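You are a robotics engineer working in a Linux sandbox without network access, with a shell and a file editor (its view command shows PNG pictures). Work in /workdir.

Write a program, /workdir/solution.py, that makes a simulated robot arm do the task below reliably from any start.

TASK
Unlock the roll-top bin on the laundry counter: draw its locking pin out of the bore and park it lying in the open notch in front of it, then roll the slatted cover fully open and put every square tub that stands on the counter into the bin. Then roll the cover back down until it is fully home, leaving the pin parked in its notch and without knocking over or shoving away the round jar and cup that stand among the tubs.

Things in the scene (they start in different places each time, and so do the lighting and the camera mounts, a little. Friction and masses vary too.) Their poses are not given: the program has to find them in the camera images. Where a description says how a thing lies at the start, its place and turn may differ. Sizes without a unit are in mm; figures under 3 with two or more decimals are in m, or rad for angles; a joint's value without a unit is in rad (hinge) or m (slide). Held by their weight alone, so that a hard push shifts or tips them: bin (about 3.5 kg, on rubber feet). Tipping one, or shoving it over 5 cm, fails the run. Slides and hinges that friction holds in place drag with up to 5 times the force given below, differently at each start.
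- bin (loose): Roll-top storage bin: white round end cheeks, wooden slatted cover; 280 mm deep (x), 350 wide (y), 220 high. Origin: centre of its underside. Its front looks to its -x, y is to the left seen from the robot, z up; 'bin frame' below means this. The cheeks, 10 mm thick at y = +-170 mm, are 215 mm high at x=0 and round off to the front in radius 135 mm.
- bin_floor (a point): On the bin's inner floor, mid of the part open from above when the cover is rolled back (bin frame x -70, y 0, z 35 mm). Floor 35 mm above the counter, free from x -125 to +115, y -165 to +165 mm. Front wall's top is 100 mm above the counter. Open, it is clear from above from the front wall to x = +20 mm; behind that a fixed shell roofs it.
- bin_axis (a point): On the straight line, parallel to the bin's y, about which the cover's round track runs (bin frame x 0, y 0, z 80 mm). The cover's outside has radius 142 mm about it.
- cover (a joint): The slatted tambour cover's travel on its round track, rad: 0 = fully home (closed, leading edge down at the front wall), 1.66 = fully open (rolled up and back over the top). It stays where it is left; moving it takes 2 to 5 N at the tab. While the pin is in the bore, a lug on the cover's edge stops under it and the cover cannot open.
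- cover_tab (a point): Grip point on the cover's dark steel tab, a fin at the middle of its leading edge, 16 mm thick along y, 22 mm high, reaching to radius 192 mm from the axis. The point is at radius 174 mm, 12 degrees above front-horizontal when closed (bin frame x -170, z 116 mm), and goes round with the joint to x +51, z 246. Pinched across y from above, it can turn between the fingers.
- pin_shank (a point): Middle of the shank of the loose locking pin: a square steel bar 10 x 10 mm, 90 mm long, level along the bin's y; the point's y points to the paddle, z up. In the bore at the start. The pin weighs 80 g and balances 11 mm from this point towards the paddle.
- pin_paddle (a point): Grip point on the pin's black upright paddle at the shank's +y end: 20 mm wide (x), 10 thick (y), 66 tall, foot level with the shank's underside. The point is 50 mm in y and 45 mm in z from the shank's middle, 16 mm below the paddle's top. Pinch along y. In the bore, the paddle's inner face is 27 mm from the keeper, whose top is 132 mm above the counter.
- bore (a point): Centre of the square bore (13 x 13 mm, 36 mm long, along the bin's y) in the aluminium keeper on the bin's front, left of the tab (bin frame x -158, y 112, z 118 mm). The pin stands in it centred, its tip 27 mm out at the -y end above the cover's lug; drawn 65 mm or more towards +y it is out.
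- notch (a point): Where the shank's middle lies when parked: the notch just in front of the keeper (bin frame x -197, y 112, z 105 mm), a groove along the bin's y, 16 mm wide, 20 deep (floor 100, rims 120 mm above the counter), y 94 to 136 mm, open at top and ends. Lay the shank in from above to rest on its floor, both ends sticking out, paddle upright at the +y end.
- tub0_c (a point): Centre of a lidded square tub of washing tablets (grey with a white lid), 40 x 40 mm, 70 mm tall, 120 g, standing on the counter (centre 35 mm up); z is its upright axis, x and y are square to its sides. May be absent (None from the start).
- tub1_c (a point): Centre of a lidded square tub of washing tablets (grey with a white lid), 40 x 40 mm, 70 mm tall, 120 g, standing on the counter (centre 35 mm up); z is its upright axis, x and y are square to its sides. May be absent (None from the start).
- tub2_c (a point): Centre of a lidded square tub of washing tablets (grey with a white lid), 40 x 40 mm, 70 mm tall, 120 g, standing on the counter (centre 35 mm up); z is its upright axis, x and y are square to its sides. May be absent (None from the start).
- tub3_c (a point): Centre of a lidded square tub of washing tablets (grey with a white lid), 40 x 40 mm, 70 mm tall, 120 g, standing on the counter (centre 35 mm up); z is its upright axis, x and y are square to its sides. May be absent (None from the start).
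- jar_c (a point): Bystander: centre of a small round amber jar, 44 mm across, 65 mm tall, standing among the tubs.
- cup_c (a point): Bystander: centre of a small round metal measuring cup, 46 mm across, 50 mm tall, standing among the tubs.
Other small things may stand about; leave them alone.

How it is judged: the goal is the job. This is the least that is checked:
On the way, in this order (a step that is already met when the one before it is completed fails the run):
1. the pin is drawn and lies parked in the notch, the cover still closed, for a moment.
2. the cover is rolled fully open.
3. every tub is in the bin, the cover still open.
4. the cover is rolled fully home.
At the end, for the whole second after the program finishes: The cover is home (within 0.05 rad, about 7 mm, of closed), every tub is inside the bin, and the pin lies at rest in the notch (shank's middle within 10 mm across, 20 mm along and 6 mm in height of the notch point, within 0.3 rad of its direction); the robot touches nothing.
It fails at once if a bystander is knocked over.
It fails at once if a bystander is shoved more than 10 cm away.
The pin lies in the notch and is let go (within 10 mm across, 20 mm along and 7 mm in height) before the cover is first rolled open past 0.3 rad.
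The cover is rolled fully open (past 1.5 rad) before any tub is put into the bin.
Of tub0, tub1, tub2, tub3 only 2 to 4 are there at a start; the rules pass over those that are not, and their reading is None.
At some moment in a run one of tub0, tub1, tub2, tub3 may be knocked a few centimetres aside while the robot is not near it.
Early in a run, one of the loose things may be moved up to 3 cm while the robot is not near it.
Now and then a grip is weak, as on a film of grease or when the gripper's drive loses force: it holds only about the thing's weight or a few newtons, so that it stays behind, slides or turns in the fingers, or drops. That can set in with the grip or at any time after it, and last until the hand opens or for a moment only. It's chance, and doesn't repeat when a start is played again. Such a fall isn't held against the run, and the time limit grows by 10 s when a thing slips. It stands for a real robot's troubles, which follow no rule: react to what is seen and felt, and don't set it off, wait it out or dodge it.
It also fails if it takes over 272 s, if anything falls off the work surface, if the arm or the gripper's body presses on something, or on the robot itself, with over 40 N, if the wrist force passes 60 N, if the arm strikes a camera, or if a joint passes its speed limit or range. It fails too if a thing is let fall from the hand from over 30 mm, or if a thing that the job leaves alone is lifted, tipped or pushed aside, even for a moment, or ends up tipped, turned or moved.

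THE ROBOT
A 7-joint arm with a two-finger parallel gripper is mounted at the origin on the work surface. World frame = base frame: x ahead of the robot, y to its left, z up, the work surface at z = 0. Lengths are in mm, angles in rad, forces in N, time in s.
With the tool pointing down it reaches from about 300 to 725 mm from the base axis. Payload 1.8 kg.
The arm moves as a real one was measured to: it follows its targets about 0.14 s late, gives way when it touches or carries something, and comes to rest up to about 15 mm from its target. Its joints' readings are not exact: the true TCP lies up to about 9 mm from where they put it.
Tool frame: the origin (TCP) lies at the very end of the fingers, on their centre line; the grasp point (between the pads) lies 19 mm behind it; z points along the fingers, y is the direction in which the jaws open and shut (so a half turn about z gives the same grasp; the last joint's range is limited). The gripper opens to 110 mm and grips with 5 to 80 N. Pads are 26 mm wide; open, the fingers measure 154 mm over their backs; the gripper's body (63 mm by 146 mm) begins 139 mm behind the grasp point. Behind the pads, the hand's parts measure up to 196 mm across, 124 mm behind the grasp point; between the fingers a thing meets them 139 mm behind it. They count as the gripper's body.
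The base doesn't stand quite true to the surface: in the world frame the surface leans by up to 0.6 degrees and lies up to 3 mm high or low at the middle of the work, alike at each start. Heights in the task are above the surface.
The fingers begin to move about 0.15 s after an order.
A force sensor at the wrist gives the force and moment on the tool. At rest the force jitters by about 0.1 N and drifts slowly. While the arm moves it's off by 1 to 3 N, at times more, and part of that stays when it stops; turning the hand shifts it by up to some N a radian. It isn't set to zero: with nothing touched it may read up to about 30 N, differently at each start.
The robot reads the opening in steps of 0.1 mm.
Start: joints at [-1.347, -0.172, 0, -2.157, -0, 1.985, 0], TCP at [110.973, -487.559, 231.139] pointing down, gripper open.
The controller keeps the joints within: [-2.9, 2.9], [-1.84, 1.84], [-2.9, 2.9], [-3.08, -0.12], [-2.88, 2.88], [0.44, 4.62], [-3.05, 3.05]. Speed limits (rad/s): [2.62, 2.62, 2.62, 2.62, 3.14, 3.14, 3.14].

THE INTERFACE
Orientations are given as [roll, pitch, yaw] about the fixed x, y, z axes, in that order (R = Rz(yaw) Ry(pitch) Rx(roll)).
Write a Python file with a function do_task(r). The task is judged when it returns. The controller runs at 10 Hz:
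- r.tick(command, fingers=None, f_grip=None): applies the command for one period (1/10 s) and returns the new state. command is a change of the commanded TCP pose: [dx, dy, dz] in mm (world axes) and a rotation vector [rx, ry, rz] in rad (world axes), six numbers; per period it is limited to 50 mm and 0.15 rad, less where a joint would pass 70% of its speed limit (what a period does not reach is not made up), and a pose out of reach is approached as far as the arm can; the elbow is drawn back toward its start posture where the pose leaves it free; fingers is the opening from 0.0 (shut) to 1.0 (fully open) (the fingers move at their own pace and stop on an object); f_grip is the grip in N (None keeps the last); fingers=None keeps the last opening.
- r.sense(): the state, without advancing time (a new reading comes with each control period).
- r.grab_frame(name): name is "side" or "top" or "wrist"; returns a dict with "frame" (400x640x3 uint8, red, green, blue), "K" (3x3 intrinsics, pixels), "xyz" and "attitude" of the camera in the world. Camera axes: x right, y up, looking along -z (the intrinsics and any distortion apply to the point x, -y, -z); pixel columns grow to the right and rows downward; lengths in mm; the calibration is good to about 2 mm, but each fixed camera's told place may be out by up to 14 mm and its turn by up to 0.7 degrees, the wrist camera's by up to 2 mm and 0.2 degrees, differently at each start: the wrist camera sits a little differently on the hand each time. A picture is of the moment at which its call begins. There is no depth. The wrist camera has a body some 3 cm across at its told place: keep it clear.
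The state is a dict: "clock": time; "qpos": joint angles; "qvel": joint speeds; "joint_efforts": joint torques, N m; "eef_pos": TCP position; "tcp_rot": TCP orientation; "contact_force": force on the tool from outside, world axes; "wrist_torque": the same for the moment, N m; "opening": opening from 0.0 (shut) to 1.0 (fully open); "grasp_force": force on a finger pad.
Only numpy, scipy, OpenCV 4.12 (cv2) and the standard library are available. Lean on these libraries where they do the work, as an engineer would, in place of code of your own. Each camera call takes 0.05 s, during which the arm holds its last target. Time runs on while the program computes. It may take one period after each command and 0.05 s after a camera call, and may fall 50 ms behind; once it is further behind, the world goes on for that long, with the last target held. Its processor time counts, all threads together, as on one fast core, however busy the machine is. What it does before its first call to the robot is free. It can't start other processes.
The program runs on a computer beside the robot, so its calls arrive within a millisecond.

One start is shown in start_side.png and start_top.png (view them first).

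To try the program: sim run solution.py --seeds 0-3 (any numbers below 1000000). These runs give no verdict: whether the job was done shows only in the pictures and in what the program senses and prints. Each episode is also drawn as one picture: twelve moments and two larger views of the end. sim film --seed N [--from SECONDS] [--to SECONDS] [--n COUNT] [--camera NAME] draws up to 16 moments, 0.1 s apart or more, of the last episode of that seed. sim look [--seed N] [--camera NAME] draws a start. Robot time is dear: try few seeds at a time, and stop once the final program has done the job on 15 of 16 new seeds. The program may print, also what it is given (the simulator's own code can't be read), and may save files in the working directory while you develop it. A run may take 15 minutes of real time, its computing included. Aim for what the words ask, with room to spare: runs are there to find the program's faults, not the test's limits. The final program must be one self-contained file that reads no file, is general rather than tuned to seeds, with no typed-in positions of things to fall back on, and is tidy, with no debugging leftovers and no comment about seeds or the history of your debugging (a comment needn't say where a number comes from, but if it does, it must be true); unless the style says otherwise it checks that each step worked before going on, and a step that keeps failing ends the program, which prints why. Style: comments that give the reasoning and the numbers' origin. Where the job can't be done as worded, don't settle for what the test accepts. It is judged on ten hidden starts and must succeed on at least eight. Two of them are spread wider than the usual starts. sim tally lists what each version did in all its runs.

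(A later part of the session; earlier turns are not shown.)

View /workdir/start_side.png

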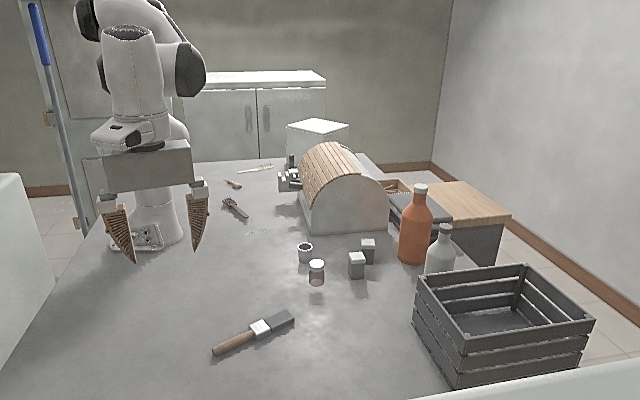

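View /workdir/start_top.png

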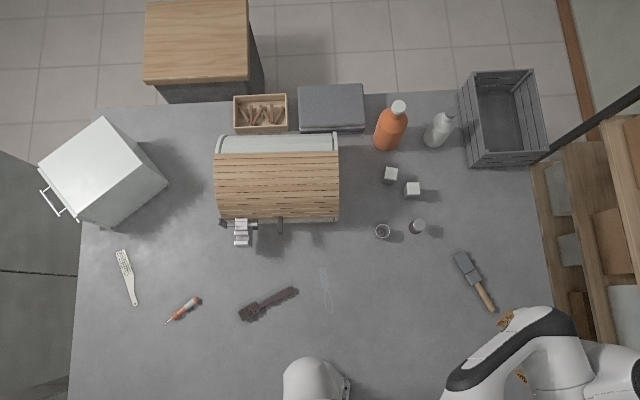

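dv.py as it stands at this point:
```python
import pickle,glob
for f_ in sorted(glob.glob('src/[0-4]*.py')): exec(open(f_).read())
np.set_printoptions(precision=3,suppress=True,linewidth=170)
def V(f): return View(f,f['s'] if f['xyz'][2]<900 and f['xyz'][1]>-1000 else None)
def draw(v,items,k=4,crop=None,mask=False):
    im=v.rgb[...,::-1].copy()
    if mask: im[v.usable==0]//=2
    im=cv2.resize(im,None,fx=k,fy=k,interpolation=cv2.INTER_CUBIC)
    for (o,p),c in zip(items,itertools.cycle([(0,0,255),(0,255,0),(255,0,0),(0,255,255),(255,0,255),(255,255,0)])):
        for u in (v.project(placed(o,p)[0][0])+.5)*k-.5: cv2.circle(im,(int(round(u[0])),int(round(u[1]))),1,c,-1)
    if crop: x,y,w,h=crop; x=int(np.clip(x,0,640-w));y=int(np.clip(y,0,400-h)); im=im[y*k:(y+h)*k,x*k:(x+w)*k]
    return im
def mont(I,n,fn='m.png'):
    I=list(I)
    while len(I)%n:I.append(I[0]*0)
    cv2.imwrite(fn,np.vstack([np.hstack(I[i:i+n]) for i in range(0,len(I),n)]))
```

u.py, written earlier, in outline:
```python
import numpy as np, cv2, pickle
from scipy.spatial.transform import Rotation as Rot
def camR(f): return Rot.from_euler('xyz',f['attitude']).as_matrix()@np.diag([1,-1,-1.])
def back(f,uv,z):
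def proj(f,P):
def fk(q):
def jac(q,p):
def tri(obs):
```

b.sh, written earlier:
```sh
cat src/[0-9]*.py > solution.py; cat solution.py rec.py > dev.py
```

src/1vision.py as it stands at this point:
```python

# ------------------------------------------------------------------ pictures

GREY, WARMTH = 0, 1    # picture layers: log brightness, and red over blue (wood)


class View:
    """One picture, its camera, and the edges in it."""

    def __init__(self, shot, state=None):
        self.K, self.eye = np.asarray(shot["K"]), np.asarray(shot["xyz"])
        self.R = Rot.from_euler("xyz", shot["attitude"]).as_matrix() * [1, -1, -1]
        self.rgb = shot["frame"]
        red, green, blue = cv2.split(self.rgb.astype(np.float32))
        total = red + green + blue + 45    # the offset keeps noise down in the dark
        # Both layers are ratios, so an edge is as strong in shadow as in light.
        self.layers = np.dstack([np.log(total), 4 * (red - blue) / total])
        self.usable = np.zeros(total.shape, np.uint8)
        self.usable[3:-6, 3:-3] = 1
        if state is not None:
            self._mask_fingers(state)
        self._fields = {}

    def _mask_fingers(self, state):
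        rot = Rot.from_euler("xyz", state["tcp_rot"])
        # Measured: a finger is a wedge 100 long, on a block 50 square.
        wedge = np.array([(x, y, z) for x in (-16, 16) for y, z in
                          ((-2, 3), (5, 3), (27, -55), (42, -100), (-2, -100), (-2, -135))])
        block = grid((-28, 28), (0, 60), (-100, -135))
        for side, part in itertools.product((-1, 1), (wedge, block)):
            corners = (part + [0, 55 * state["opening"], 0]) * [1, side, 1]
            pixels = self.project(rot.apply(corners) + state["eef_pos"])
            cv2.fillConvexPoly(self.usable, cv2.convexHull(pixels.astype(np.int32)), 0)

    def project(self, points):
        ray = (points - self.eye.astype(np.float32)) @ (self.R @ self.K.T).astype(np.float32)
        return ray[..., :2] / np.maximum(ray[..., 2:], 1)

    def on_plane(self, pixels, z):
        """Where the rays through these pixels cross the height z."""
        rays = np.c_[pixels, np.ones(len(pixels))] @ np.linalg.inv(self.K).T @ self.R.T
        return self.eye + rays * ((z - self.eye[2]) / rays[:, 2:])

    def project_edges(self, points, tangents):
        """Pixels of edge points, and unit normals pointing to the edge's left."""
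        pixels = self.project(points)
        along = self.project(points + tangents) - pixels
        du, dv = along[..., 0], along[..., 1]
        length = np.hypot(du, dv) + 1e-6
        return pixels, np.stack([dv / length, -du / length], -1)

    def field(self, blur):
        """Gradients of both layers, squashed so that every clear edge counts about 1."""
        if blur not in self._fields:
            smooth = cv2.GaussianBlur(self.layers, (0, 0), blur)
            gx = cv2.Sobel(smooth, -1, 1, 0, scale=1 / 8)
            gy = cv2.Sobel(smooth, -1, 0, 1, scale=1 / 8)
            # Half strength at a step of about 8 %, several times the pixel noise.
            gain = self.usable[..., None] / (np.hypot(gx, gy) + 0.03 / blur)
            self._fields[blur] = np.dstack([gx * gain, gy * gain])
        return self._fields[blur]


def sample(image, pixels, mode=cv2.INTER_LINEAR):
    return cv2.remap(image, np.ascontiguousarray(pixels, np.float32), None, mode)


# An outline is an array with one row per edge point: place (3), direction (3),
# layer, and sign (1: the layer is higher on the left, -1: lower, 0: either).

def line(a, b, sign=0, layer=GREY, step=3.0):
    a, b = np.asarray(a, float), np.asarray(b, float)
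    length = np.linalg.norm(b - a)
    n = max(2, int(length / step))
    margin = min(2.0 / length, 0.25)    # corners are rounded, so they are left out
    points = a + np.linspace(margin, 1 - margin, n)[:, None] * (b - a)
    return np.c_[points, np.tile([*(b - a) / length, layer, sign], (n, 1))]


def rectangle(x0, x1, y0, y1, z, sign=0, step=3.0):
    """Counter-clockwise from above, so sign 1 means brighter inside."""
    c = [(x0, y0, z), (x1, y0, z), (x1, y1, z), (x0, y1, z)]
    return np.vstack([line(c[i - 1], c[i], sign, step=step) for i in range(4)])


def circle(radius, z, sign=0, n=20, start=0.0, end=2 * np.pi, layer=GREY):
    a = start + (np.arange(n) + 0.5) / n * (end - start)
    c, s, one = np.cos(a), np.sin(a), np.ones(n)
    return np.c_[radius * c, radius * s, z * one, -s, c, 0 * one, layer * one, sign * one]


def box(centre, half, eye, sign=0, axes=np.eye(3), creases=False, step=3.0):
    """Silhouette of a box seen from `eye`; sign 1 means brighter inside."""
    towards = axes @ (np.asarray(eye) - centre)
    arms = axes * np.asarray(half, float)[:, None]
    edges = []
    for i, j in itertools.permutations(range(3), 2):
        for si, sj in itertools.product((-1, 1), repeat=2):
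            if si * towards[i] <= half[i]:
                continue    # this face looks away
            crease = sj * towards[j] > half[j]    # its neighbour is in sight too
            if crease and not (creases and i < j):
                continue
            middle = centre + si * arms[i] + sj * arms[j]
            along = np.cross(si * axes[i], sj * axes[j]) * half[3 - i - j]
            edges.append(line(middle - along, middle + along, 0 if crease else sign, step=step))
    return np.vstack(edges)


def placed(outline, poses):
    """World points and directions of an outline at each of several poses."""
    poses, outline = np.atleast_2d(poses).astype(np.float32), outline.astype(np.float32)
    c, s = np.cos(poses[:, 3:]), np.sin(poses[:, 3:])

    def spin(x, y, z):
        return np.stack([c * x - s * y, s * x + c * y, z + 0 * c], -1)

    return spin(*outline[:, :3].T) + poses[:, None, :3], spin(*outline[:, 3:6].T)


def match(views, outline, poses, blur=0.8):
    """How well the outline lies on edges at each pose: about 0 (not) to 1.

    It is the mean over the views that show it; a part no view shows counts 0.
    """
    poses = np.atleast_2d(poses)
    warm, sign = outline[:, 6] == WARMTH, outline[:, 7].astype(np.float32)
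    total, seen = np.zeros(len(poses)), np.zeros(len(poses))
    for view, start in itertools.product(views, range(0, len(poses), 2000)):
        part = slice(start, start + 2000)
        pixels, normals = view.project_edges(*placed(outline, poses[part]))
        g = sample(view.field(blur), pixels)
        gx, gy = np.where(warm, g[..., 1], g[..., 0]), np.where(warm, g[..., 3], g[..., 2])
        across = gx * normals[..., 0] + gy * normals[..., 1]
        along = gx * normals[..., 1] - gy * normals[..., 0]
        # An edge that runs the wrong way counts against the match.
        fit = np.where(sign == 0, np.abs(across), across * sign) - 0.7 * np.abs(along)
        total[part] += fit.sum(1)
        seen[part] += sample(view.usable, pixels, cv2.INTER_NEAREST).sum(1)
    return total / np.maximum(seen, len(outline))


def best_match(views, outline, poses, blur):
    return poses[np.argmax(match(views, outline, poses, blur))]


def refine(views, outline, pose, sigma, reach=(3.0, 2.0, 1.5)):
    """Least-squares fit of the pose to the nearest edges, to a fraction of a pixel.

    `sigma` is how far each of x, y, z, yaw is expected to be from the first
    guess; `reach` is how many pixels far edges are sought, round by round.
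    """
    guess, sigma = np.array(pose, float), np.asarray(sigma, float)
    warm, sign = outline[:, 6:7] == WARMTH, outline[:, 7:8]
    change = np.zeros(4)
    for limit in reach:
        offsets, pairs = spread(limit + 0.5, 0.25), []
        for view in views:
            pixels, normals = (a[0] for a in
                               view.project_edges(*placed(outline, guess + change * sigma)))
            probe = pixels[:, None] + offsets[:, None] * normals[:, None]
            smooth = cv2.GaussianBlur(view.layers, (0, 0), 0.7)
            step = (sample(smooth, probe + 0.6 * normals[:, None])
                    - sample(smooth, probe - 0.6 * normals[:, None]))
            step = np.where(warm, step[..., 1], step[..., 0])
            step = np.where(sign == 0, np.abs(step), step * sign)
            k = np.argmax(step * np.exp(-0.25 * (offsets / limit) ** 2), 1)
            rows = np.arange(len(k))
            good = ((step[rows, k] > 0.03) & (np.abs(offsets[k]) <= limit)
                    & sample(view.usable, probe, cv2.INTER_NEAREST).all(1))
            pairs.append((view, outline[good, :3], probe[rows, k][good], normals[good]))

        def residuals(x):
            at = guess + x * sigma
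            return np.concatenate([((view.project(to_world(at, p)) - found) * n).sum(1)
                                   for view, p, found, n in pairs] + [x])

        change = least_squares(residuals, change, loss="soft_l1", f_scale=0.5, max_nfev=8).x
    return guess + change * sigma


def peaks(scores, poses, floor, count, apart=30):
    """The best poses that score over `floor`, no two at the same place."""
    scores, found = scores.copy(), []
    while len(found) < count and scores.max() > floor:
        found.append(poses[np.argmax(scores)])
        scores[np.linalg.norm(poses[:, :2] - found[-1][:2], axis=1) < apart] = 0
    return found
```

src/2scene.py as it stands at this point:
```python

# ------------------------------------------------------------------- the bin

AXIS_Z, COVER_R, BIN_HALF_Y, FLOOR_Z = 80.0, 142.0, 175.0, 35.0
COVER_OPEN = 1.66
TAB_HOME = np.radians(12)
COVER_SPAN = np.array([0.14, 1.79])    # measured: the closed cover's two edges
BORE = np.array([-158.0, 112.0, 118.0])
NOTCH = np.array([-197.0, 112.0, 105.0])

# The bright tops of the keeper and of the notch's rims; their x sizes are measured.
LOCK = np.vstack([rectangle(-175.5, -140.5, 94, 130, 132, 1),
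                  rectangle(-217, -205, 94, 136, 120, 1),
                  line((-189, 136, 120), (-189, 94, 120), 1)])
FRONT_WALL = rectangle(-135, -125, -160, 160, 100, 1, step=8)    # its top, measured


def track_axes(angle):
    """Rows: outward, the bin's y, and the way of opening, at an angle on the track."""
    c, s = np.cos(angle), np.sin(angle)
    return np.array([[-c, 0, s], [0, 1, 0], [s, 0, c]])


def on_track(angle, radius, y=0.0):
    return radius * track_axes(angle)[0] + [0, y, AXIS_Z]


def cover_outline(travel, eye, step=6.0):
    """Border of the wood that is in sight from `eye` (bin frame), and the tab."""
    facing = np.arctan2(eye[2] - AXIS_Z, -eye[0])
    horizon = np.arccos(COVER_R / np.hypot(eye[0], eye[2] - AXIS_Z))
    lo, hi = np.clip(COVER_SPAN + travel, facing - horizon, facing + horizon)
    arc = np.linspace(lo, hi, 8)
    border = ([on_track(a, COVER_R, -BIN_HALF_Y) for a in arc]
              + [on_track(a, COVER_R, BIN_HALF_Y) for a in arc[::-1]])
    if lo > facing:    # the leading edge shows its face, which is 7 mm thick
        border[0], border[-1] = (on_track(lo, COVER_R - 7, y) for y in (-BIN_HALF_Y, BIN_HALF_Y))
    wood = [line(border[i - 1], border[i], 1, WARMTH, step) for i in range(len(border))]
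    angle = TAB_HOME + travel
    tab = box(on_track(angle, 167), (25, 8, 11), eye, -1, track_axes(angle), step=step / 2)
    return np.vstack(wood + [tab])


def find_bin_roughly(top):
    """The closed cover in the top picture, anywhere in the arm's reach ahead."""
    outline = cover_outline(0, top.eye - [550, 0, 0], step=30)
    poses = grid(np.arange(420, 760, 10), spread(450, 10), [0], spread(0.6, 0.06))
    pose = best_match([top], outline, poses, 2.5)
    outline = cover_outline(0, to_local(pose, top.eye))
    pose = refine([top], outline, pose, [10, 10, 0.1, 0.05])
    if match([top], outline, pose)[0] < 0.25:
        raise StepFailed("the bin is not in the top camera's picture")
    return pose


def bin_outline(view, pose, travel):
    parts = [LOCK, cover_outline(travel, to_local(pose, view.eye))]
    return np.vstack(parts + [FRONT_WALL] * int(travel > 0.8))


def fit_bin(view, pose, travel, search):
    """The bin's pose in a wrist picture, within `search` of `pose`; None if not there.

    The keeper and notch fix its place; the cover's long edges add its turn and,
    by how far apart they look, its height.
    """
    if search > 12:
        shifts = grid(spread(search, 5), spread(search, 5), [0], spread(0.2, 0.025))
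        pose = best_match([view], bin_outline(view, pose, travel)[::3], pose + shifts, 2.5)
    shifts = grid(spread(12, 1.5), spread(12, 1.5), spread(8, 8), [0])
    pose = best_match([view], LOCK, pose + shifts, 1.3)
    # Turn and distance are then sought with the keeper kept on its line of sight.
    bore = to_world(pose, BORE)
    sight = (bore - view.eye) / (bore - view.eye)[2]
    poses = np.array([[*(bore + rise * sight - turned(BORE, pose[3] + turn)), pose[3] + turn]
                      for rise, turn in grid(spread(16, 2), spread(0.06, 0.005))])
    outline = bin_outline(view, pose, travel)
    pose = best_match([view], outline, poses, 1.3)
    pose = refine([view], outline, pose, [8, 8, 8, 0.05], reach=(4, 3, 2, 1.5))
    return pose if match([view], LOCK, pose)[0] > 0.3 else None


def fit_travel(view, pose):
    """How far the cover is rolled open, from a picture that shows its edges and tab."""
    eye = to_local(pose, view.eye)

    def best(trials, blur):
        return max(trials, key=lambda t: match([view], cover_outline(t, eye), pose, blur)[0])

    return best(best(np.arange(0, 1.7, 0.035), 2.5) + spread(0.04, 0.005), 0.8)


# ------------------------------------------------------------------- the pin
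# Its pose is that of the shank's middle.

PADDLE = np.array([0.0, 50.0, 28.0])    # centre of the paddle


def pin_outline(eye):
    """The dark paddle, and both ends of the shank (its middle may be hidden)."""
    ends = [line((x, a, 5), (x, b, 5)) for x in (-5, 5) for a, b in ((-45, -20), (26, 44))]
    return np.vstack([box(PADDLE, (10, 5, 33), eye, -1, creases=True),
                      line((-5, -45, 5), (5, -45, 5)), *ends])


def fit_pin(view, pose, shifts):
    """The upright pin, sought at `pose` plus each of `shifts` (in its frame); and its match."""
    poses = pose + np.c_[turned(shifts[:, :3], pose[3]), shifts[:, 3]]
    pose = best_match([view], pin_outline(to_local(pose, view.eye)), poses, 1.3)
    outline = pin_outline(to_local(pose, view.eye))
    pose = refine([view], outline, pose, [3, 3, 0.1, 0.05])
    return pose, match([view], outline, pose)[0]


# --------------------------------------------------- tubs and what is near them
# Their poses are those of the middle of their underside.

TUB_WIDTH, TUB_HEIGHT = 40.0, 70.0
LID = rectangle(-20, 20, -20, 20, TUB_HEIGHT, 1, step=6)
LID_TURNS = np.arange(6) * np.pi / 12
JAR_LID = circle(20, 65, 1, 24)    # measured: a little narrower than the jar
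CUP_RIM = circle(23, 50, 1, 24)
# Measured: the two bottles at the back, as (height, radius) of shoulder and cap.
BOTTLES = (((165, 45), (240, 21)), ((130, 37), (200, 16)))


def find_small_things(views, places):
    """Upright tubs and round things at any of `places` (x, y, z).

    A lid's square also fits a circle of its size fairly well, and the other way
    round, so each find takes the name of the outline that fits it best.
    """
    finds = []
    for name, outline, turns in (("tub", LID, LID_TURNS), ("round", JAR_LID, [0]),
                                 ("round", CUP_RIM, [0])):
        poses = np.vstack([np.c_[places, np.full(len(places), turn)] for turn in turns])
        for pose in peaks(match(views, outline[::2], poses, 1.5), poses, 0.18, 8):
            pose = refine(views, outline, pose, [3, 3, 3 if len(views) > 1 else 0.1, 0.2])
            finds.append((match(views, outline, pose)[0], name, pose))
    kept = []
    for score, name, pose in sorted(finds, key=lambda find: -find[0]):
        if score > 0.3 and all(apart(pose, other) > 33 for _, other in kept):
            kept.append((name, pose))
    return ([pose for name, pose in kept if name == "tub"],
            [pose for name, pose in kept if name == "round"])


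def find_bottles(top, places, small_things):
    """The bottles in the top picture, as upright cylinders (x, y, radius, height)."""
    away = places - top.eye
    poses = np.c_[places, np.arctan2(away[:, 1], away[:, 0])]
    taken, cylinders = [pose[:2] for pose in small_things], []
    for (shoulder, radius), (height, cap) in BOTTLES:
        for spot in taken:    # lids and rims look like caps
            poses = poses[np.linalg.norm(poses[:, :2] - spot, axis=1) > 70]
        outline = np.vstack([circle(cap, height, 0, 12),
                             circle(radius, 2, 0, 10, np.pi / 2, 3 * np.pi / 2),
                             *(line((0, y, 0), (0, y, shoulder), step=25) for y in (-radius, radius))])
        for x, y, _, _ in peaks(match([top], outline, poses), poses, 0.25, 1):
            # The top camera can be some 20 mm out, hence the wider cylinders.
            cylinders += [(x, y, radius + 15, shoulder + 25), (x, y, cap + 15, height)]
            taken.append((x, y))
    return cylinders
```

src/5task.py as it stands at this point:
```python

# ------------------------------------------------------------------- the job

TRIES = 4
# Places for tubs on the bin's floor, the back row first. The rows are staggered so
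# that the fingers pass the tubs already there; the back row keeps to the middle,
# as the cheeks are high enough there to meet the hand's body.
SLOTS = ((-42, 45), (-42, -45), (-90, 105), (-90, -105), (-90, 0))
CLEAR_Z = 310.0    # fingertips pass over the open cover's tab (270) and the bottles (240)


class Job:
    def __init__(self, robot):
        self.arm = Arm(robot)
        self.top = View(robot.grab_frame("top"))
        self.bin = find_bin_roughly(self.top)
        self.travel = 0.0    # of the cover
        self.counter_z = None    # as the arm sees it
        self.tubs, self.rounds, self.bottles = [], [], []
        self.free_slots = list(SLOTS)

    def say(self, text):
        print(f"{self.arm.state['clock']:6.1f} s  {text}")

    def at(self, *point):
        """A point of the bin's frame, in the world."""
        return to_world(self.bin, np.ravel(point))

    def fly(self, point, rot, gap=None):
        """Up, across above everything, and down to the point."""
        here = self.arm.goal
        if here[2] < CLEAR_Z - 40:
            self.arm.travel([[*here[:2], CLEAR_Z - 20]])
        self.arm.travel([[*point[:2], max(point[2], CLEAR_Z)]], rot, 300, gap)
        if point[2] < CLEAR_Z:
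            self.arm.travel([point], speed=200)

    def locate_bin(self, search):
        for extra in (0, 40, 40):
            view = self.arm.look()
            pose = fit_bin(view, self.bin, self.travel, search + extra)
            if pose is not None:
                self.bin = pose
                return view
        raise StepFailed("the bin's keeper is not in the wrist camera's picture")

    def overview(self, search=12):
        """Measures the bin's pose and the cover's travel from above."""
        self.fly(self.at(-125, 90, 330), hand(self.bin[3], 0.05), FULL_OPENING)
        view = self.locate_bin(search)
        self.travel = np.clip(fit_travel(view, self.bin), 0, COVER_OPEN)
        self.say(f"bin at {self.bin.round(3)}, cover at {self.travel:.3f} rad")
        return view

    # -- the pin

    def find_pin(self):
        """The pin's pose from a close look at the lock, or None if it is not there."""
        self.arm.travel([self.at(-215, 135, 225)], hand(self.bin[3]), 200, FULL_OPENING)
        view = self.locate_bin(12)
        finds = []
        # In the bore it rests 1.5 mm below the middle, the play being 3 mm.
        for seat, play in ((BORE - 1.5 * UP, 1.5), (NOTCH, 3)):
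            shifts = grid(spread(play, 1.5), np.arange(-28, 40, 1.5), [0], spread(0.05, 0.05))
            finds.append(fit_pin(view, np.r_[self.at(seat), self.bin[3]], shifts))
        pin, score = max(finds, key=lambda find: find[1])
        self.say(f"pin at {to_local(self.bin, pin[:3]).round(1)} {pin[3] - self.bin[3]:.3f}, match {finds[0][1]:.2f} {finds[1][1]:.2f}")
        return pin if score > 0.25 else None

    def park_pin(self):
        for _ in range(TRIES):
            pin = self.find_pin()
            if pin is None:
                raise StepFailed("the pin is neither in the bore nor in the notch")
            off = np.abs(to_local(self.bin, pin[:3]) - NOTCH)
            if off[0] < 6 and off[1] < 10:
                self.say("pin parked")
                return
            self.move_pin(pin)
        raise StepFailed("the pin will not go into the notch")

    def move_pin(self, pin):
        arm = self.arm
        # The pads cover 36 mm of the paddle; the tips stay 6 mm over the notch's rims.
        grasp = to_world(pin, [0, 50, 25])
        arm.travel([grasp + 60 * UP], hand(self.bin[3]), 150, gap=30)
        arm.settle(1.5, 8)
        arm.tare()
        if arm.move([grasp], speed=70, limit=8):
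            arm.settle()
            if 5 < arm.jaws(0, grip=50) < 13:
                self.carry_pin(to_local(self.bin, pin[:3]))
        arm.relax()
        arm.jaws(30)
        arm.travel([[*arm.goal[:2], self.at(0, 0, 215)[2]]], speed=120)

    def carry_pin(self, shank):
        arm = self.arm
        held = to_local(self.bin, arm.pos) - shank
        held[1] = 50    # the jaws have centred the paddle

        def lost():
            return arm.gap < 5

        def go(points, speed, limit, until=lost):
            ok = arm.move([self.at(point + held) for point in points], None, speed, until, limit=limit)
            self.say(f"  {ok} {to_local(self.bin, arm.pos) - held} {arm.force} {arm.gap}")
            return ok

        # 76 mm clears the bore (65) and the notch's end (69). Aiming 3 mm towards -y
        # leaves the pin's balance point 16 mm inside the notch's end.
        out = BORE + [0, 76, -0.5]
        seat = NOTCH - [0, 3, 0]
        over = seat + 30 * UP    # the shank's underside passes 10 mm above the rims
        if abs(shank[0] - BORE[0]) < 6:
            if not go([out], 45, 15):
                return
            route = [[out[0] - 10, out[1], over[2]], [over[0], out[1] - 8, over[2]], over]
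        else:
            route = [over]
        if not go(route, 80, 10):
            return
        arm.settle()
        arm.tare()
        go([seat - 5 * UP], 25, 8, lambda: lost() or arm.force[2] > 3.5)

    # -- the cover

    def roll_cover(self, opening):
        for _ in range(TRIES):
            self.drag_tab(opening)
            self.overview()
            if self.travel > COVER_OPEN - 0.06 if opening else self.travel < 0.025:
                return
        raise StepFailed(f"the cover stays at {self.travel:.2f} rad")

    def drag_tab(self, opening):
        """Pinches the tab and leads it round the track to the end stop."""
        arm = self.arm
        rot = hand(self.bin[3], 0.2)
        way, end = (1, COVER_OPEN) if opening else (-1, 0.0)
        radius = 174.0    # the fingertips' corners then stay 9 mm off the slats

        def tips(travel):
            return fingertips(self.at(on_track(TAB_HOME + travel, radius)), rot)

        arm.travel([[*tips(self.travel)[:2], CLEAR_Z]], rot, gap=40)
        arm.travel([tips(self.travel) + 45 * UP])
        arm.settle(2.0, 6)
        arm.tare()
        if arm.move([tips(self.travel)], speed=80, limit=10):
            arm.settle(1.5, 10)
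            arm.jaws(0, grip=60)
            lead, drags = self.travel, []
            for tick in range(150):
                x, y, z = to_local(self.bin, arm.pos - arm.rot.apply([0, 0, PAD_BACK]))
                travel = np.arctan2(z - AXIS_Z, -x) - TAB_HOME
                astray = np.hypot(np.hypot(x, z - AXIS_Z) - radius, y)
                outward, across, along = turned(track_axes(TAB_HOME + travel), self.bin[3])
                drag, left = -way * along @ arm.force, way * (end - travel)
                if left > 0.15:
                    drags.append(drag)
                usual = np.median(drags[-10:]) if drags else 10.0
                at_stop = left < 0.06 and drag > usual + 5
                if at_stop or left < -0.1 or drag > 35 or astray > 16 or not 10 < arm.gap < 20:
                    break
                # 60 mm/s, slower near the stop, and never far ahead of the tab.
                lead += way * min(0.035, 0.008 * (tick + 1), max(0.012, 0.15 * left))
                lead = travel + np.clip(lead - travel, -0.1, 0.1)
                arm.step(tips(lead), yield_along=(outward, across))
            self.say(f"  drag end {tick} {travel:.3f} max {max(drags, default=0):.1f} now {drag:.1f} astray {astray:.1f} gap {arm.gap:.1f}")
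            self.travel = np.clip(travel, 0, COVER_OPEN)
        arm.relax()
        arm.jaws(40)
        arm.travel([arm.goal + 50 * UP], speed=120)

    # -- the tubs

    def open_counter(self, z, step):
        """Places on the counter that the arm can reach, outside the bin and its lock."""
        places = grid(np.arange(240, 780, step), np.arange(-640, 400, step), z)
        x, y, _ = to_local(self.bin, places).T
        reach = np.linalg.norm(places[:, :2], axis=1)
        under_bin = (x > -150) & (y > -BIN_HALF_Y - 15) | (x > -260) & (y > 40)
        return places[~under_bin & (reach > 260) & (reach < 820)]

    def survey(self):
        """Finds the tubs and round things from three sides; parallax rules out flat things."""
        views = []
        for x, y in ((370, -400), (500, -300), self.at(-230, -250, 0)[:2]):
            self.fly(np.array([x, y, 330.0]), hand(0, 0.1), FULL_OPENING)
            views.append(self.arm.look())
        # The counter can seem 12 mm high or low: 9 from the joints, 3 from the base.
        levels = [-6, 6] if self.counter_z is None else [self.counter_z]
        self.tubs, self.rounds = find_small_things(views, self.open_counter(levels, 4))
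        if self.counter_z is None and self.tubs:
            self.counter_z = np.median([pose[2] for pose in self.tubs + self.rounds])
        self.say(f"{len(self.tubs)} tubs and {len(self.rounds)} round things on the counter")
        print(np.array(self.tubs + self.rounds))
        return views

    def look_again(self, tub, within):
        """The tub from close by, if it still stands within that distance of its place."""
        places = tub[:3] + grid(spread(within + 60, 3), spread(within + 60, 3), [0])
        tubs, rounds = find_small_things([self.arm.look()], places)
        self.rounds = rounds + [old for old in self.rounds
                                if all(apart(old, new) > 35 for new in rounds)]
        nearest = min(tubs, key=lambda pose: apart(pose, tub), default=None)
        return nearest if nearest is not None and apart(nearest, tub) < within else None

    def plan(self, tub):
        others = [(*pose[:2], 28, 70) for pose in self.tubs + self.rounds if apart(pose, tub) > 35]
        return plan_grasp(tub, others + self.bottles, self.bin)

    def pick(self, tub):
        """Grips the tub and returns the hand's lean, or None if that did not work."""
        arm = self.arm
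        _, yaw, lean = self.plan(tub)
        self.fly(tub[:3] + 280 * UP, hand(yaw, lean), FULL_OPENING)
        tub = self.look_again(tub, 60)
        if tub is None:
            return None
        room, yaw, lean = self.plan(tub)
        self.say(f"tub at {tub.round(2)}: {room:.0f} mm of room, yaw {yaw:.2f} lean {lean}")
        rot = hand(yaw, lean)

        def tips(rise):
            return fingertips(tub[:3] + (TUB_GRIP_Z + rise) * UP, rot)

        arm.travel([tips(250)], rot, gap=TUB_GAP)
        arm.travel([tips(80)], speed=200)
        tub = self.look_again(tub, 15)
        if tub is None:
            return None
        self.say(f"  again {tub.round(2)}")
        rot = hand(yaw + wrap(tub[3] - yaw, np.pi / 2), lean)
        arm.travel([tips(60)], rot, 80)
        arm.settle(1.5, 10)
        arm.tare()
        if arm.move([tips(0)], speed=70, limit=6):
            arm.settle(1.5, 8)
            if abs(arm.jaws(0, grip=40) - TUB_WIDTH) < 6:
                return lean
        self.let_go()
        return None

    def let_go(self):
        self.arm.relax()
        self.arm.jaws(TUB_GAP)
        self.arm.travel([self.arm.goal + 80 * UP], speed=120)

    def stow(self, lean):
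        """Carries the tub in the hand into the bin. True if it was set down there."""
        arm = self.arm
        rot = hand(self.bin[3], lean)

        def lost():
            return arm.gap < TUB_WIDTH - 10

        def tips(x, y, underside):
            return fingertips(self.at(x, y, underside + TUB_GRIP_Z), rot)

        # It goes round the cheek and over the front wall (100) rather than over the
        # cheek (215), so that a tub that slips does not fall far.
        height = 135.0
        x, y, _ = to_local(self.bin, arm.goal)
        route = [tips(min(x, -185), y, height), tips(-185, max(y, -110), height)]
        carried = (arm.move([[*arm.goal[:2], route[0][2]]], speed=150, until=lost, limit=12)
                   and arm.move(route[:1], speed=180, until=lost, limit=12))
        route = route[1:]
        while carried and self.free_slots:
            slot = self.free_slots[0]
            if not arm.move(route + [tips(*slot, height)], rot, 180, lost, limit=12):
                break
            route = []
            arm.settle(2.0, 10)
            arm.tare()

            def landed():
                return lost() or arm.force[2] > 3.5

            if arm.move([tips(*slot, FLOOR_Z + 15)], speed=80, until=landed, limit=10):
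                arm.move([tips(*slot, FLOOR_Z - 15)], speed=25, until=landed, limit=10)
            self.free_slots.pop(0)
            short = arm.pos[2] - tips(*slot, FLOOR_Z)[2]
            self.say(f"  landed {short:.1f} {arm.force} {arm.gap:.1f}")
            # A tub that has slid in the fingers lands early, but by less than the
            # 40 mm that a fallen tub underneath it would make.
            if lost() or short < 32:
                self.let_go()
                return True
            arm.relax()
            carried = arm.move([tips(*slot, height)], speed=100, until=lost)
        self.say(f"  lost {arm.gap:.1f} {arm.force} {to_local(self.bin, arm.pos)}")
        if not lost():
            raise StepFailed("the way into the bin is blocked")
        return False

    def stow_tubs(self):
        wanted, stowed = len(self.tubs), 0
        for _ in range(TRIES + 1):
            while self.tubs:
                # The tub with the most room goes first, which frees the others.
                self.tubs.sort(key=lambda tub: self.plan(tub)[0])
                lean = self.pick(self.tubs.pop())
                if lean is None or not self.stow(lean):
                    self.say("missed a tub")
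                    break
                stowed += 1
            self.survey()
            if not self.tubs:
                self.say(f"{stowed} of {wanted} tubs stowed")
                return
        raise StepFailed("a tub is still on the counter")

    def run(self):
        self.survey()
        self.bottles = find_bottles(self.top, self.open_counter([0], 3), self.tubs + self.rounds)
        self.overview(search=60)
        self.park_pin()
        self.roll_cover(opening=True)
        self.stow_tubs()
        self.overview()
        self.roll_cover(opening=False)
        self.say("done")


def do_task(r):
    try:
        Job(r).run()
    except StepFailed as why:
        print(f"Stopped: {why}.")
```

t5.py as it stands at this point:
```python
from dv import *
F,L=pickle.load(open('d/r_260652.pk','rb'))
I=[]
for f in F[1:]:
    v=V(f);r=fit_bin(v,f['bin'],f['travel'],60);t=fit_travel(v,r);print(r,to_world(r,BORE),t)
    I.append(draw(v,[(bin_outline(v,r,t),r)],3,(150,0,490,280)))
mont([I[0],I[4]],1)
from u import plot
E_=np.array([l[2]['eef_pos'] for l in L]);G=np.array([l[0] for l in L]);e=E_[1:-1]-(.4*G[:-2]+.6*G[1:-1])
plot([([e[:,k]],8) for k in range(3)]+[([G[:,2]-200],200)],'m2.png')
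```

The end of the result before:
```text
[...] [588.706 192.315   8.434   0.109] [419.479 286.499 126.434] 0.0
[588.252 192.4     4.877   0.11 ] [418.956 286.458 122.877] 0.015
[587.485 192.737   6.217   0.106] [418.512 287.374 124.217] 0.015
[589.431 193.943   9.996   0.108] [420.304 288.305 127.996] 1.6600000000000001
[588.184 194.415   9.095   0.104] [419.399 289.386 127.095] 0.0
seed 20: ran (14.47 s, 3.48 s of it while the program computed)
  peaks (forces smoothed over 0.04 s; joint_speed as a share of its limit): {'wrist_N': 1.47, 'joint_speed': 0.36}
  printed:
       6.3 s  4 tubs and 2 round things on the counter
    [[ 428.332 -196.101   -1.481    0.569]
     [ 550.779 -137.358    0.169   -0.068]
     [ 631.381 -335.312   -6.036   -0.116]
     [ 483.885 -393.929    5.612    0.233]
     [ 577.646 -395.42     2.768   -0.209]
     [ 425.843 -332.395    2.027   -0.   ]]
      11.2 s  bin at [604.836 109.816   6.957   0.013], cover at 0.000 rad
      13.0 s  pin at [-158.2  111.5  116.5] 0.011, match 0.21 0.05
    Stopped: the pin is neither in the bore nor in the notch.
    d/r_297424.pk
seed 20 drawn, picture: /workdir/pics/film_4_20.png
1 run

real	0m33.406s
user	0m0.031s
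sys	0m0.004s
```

```bash
cd /workdir; cat > t6.py <<'E'
from dv import *
F,L=pickle.load(open('d/r_297424.pk','rb'))
f=F[-1];v=V(f);r=fit_bin(v,f['bin'],0,12);print(r,match([v],LOCK,r))
p,s=fit_pin(v,np.r_[to_world(r,BORE-1.5*UP),r[3]],grid([0],spread(35,1.5),[0],[0]));print(s)
u=v.project(to_world(r,[-158,80,118]));c=(u[0]-130,u[1]-60,240,140)
mont([draw(v,[(bin_outline(v,r,0),r),(pin_outline(to_local(p,v.eye)),p)],5,c),draw(v,[],5,c)],1)
E
python3 t6.py
```

View /workdir/m.png

```text
[605.881 110.311  10.971   0.014] [0.767]
0.16899015057471492
```

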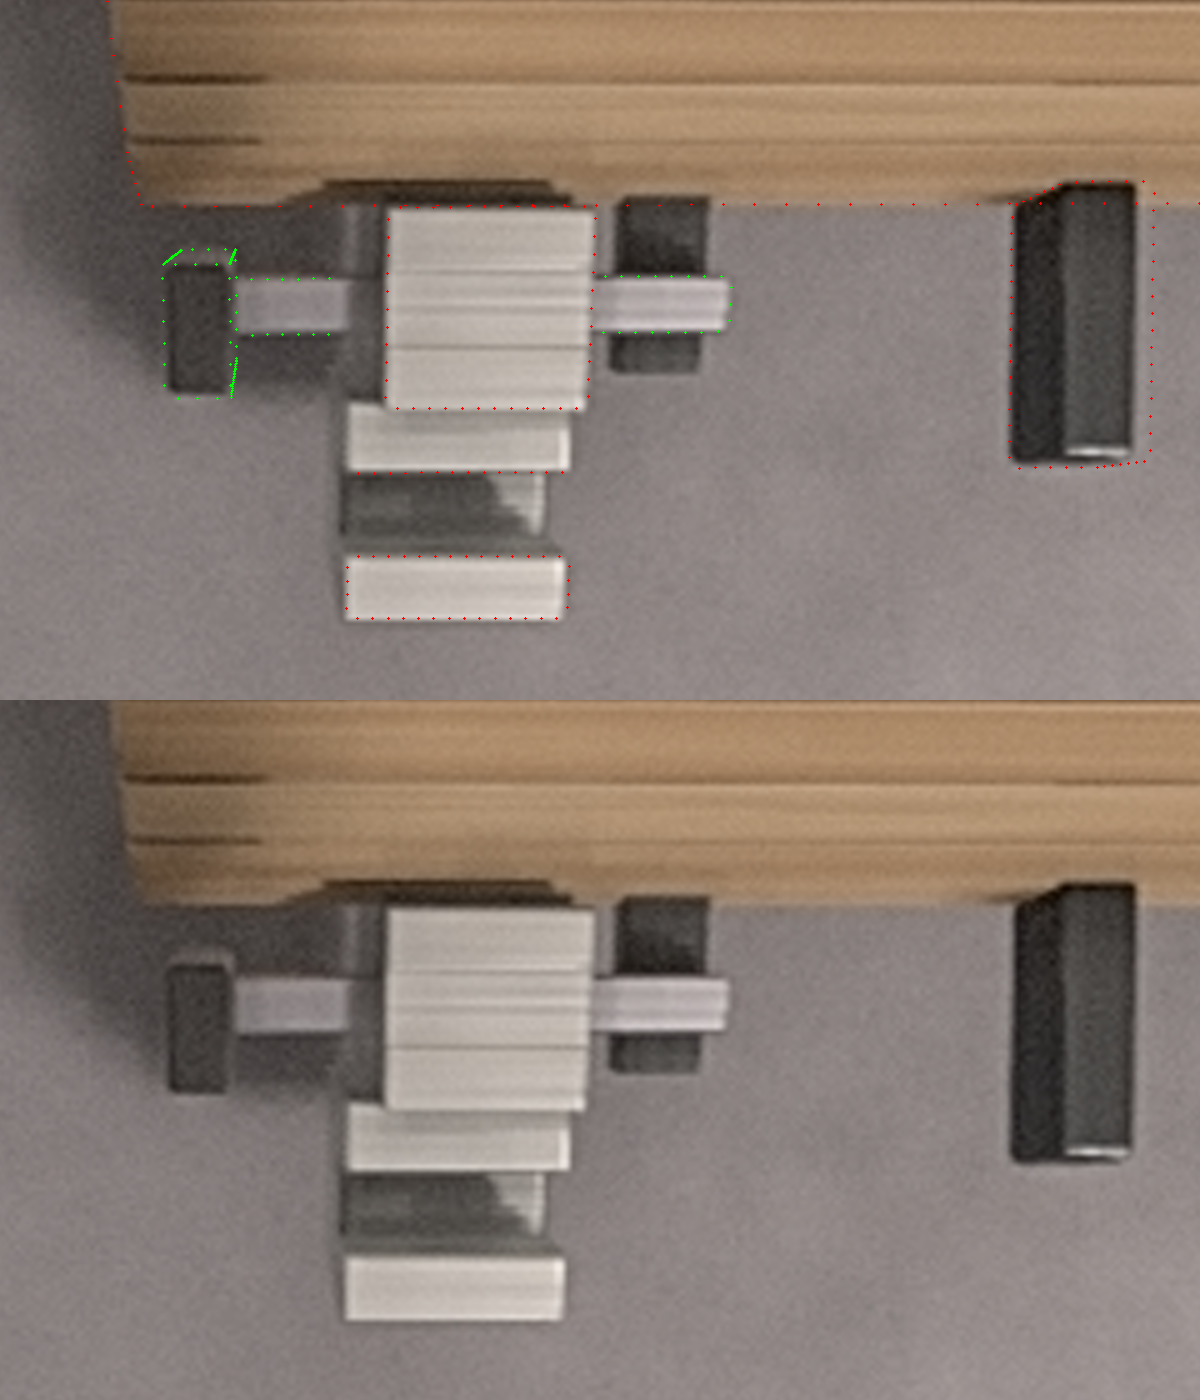

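```bash
cd /workdir; cat > ed.py <<'E'
def sub(fn,*pairs):
    s=open(fn).read()
    for a,b in pairs:
        assert a in s,(fn,a); s=s.replace(a,b)
    open(fn,'w').write(s)
def between(fn,a,b,new):
    s=open(fn).read();i=s.index(a);j=s.index(b,i) if b else len(s);open(fn,'w').write(s[:i]+new+s[j:])
E
python3 - <<'E'
from ed import *
sub('src/1vision.py',("            edges.append(line(middle - along, middle + along, 0 if crease else sign, step=step))\n",
'''            # An edge that points at the camera looks short, and gets fewer points.
            side_on = np.sqrt(1.001 - towards[3 - i - j] ** 2 / (towards @ towards))
            edges.append(line(middle - along, middle + along, 0 if crease else sign,
                              step=step / side_on))
'''))
between('src/2scene.py','PADDLE = ','# ------------------------------------------------','''# The paddle's top, and both ends of the shank (its middle may be in the bore).
PIN = np.vstack([rectangle(-9.7, 9.7, 45.3, 54.7, 61, step=2), line((-5, -45, 5), (5, -45, 5)),
                 *(line((x, a, 5), (x, b, 5)) for x in (-5, 5) for a, b in ((-45, -20), (26, 44)))])


def fit_pin(view, pose, shifts):
    """The upright pin, sought at `pose` plus each of `shifts` (in its frame); and its match."""
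    poses = pose + np.c_[turned(shifts[:, :3], pose[3]), shifts[:, 3]]
    pose = refine([view], PIN, best_match([view], PIN, poses, 0.8), [3, 3, 0.1, 0.05], (2, 1.5))
    return pose, match([view], PIN, pose)[0]


''')
sub('src/2scene.py',("def fit_bin(view, pose, travel, search):","def fit_bin(view, pose, travel, search, keep_height=False):"),
("    by how far apart they look, its height.\n    \"\"\"\n","    by how far apart they look, its height (unless the view is too close for that).\n    \"\"\"\n    rise = 0 if keep_height else 8\n"),
("spread(8, 8), [0])","spread(rise, 8), [0])"),("bore + rise * sight","bore + up * sight"),("for rise, turn in grid(spread(16, 2)","for up, turn in grid(spread(2 * rise, 2)"),("[8, 8, 8, 0.05], reach","[8, 8, rise, 0.05], reach"))
sub('src/5task.py',("def locate_bin(self, search):","def locate_bin(self, search, keep_height=False):"),("search + extra)","search + extra, keep_height)"),("view = self.locate_bin(12)","view = self.locate_bin(12, keep_height=True)"),
("np.arange(-28, 40, 1.5), [0], spread(0.05, 0.05)","np.arange(-28, 40), [0], spread(0.05, 0.025)"),("spread(play, 1.5)","spread(play, 0.75)"),
("        self.say(f\"{len(self.tubs)} tubs and","        for pose in self.tubs:\n            pose[2] = self.counter_z\n        self.say(f\"{len(self.tubs)} tubs and"))
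E
cat > t6.py <<'E'
from dv import *
for fn,i in (('d/r_297424.pk',-1),('d/r_260652.pk',2),('d/r_260652.pk',3)):
    F,L=pickle.load(open(fn,'rb'))
    f=F[i];v=V(f);r=fit_bin(v,f['bin'],0,12,True);print(r,match([v],LOCK,r))
    for seat in (BORE-1.5*UP,NOTCH):
        p,s=fit_pin(v,np.r_[to_world(r,seat),r[3]],grid(spread(3,.75),spread(35,1),[0],spread(.05,.025)));print('  ',to_local(r,p[:3]),s)
E
python3 t6.py; sh b.sh; time sim run dev.py --seeds 20
```

```text
[605.655 110.61    6.957   0.017] [0.76]
   [-157.642  111.879  116.503] 0.7346133181923314
   [-195.674   84.005  105.002] 0.21449442077101322
[589.235 193.553   2.18    0.122] [0.661]
   [-157.306  112.527  116.505] 0.6372368126584772
   [-193.818  141.527  104.999] 0.2485331987079821
[588.613 192.307   9.638   0.107] [0.704]
   [-158.868   87.963  116.5  ] 0.2406120132981685
   [-196.19   108.98   104.996] 0.6475160163745546
seed 20: ran (163.57 s, 7.07 s of it while the program computed)
  peaks (forces smoothed over 0.04 s; joint_speed as a share of its limit): {'wrist_N': 17.83, 'joint_speed': 0.47}
  printed:
       8.0 s  4 tubs and 2 round things on the counter
    [[ 428.353 -196.007    1.1      0.573]
     [ 550.742 -137.359    1.1     -0.07 ]
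     [ 631.483 -335.289    1.1     -0.12 ]
     [ 483.8   -394.136    1.1      0.224]
     [ 425.824 -332.412    2.099   -0.   ]
     [ 577.581 -395.379    3.07    -0.201]]
      13.1 s  bin at [604.814 109.871   6.785   0.013], cover at 0.000 rad
      15.1 s  pin at [-157.7  111.9  116.5] -0.003, match 0.72 0.19
      20.9 s    True [-157.917  187.119  117.11 ] [-0.258 -0.33  -0.603] 7.852307692307692
      22.9 s    True [-198.254  111.509  135.223] [ 0.281 -0.094 -0.885] 7.852307692307692
      26.5 s    False [-196.636  109.155  102.783] [-0.314 -0.129  3.826] 7.852307692307692
      29.8 s  pin at [-196.4  107.6  105. ] -0.000, match 0.24 0.64
      29.8 s  pin parked
      41.8 s    drag end 75 1.768 max 13.4 now 16.3 astray 10.6 gap 13.7
      45.9 s  bin at [626.111 109.475  10.193   0.011], cover at 1.660 rad
      48.7 s  tub at [ 429.49 -195.84    1.1     0.57]: 54 mm of room, yaw 0.57 lean 0.15
      50.7 s    again [ 428.95 -196.08    1.1     0.56]
      62.8 s    landed -5.0 [-1.319 -0.31   4.245] 38.0
      68.5 s  tub at [ 552.5  -137.2     1.1    -0.08]: 29 mm of room, yaw 1.50 lean 0.15
      70.6 s    again [ 551.9  -137.32    1.1    -0.07]
      82.5 s    landed -6.3 [-0.898 -0.195  4.609] 38.0
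      88.3 s  tub at [ 484.39 -393.87    1.1     0.24]: 15 mm of room, yaw -1.33 lean 0.15
      90.5 s    again [ 483.7  -394.03    1.1     0.24]
     103.7 s    landed -3.7 [-2.367 -1.269  5.626] 38.0
     110.2 s  tub at [ 630.39 -333.68    1.1    -0.11]: 6 mm of room, yaw -0.11 lean 0.15
     112.4 s    again [ 630.05 -333.71    1.1    -0.11]
     125.7 s    landed -6.9 [-0.215 -0.326  3.652] 38.0
     134.2 s  0 tubs and 2 round things on the counter
    [[ 425.925 -331.947    1.672    0.   ]
     [ 577.78  -395.109    2.418    0.213]]
     134.2 s  4 of 4 tubs stowed
     137.1 s  bin at [625.97  108.656   9.744   0.015], cover at 1.660 rad
     145.5 s    drag end 40 0.770 max 14.9 now 12.8 astray 16.4 gap 13.7
     149.3 s  bin at [589.865 109.679   7.651   0.024], cover at 0.900 rad
     157.9 s    drag end 47 -0.031 max 11.9 now 16.7 astray 2.3 gap 13.6
     162.1 s  bin at [589.431 110.518   6.84    0.022], cover at 0.000 rad
     162.1 s  done
    d/r_297424.pk
seed 20 drawn, picture: /workdir/pics/film_5_20.png
1 run

real	3m13.939s
user	0m0.041s
sys	0m0.007s
```

```bash
cd /workdir; cat > t7.py <<'E'
from dv import *
from u import plot
import sys
out=[]
for fn in sys.argv[1:]:
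    F,L=pickle.load(open(fn,'rb'));S=[l[2] for l in L]
    idx=[i for i,s in enumerate(S) if 11<s['opening']*110<17 and s['grasp_force']>20]
    segs=np.split(idx,np.where(np.diff(idx)>1)[0]+1)
    for sg in segs:
        if len(sg)<20: continue
        z=S[sg[0]-8];rows=[]
        for i in sg:
            s=S[i];R=Rot.from_euler('xyz',s['tcp_rot']);f=R.inv().apply(s['contact_force']-z['contact_force']);m=R.inv().apply(s['wrist_torque']-z['wrist_torque'])
            rows.append(np.r_[f,m])
        rows=np.array(rows);A=np.c_[rows[15:-8,0],np.ones(len(rows)-23)];c=np.linalg.lstsq(A,rows[15:-8,4],rcond=None)[0];print(fn,len(sg),c)
        out.append(([rows[:,0],rows[:,2],rows[:,4]*10],25))
plot(out,'m.png')
E
python3 t7.py d/r_260652.pk d/r_297424.pk
```

View /workdir/m.png

View /workdir/pics/film_5_20.png

```text
d/r_260652.pk 91 [ 0.305 -1.111]
d/r_260652.pk 89 [0.37  0.485]
d/r_297424.pk 82 [ 0.327 -0.852]
d/r_297424.pk 47 [0.232 2.339]
d/r_297424.pk 54 [0.336 0.691]
```

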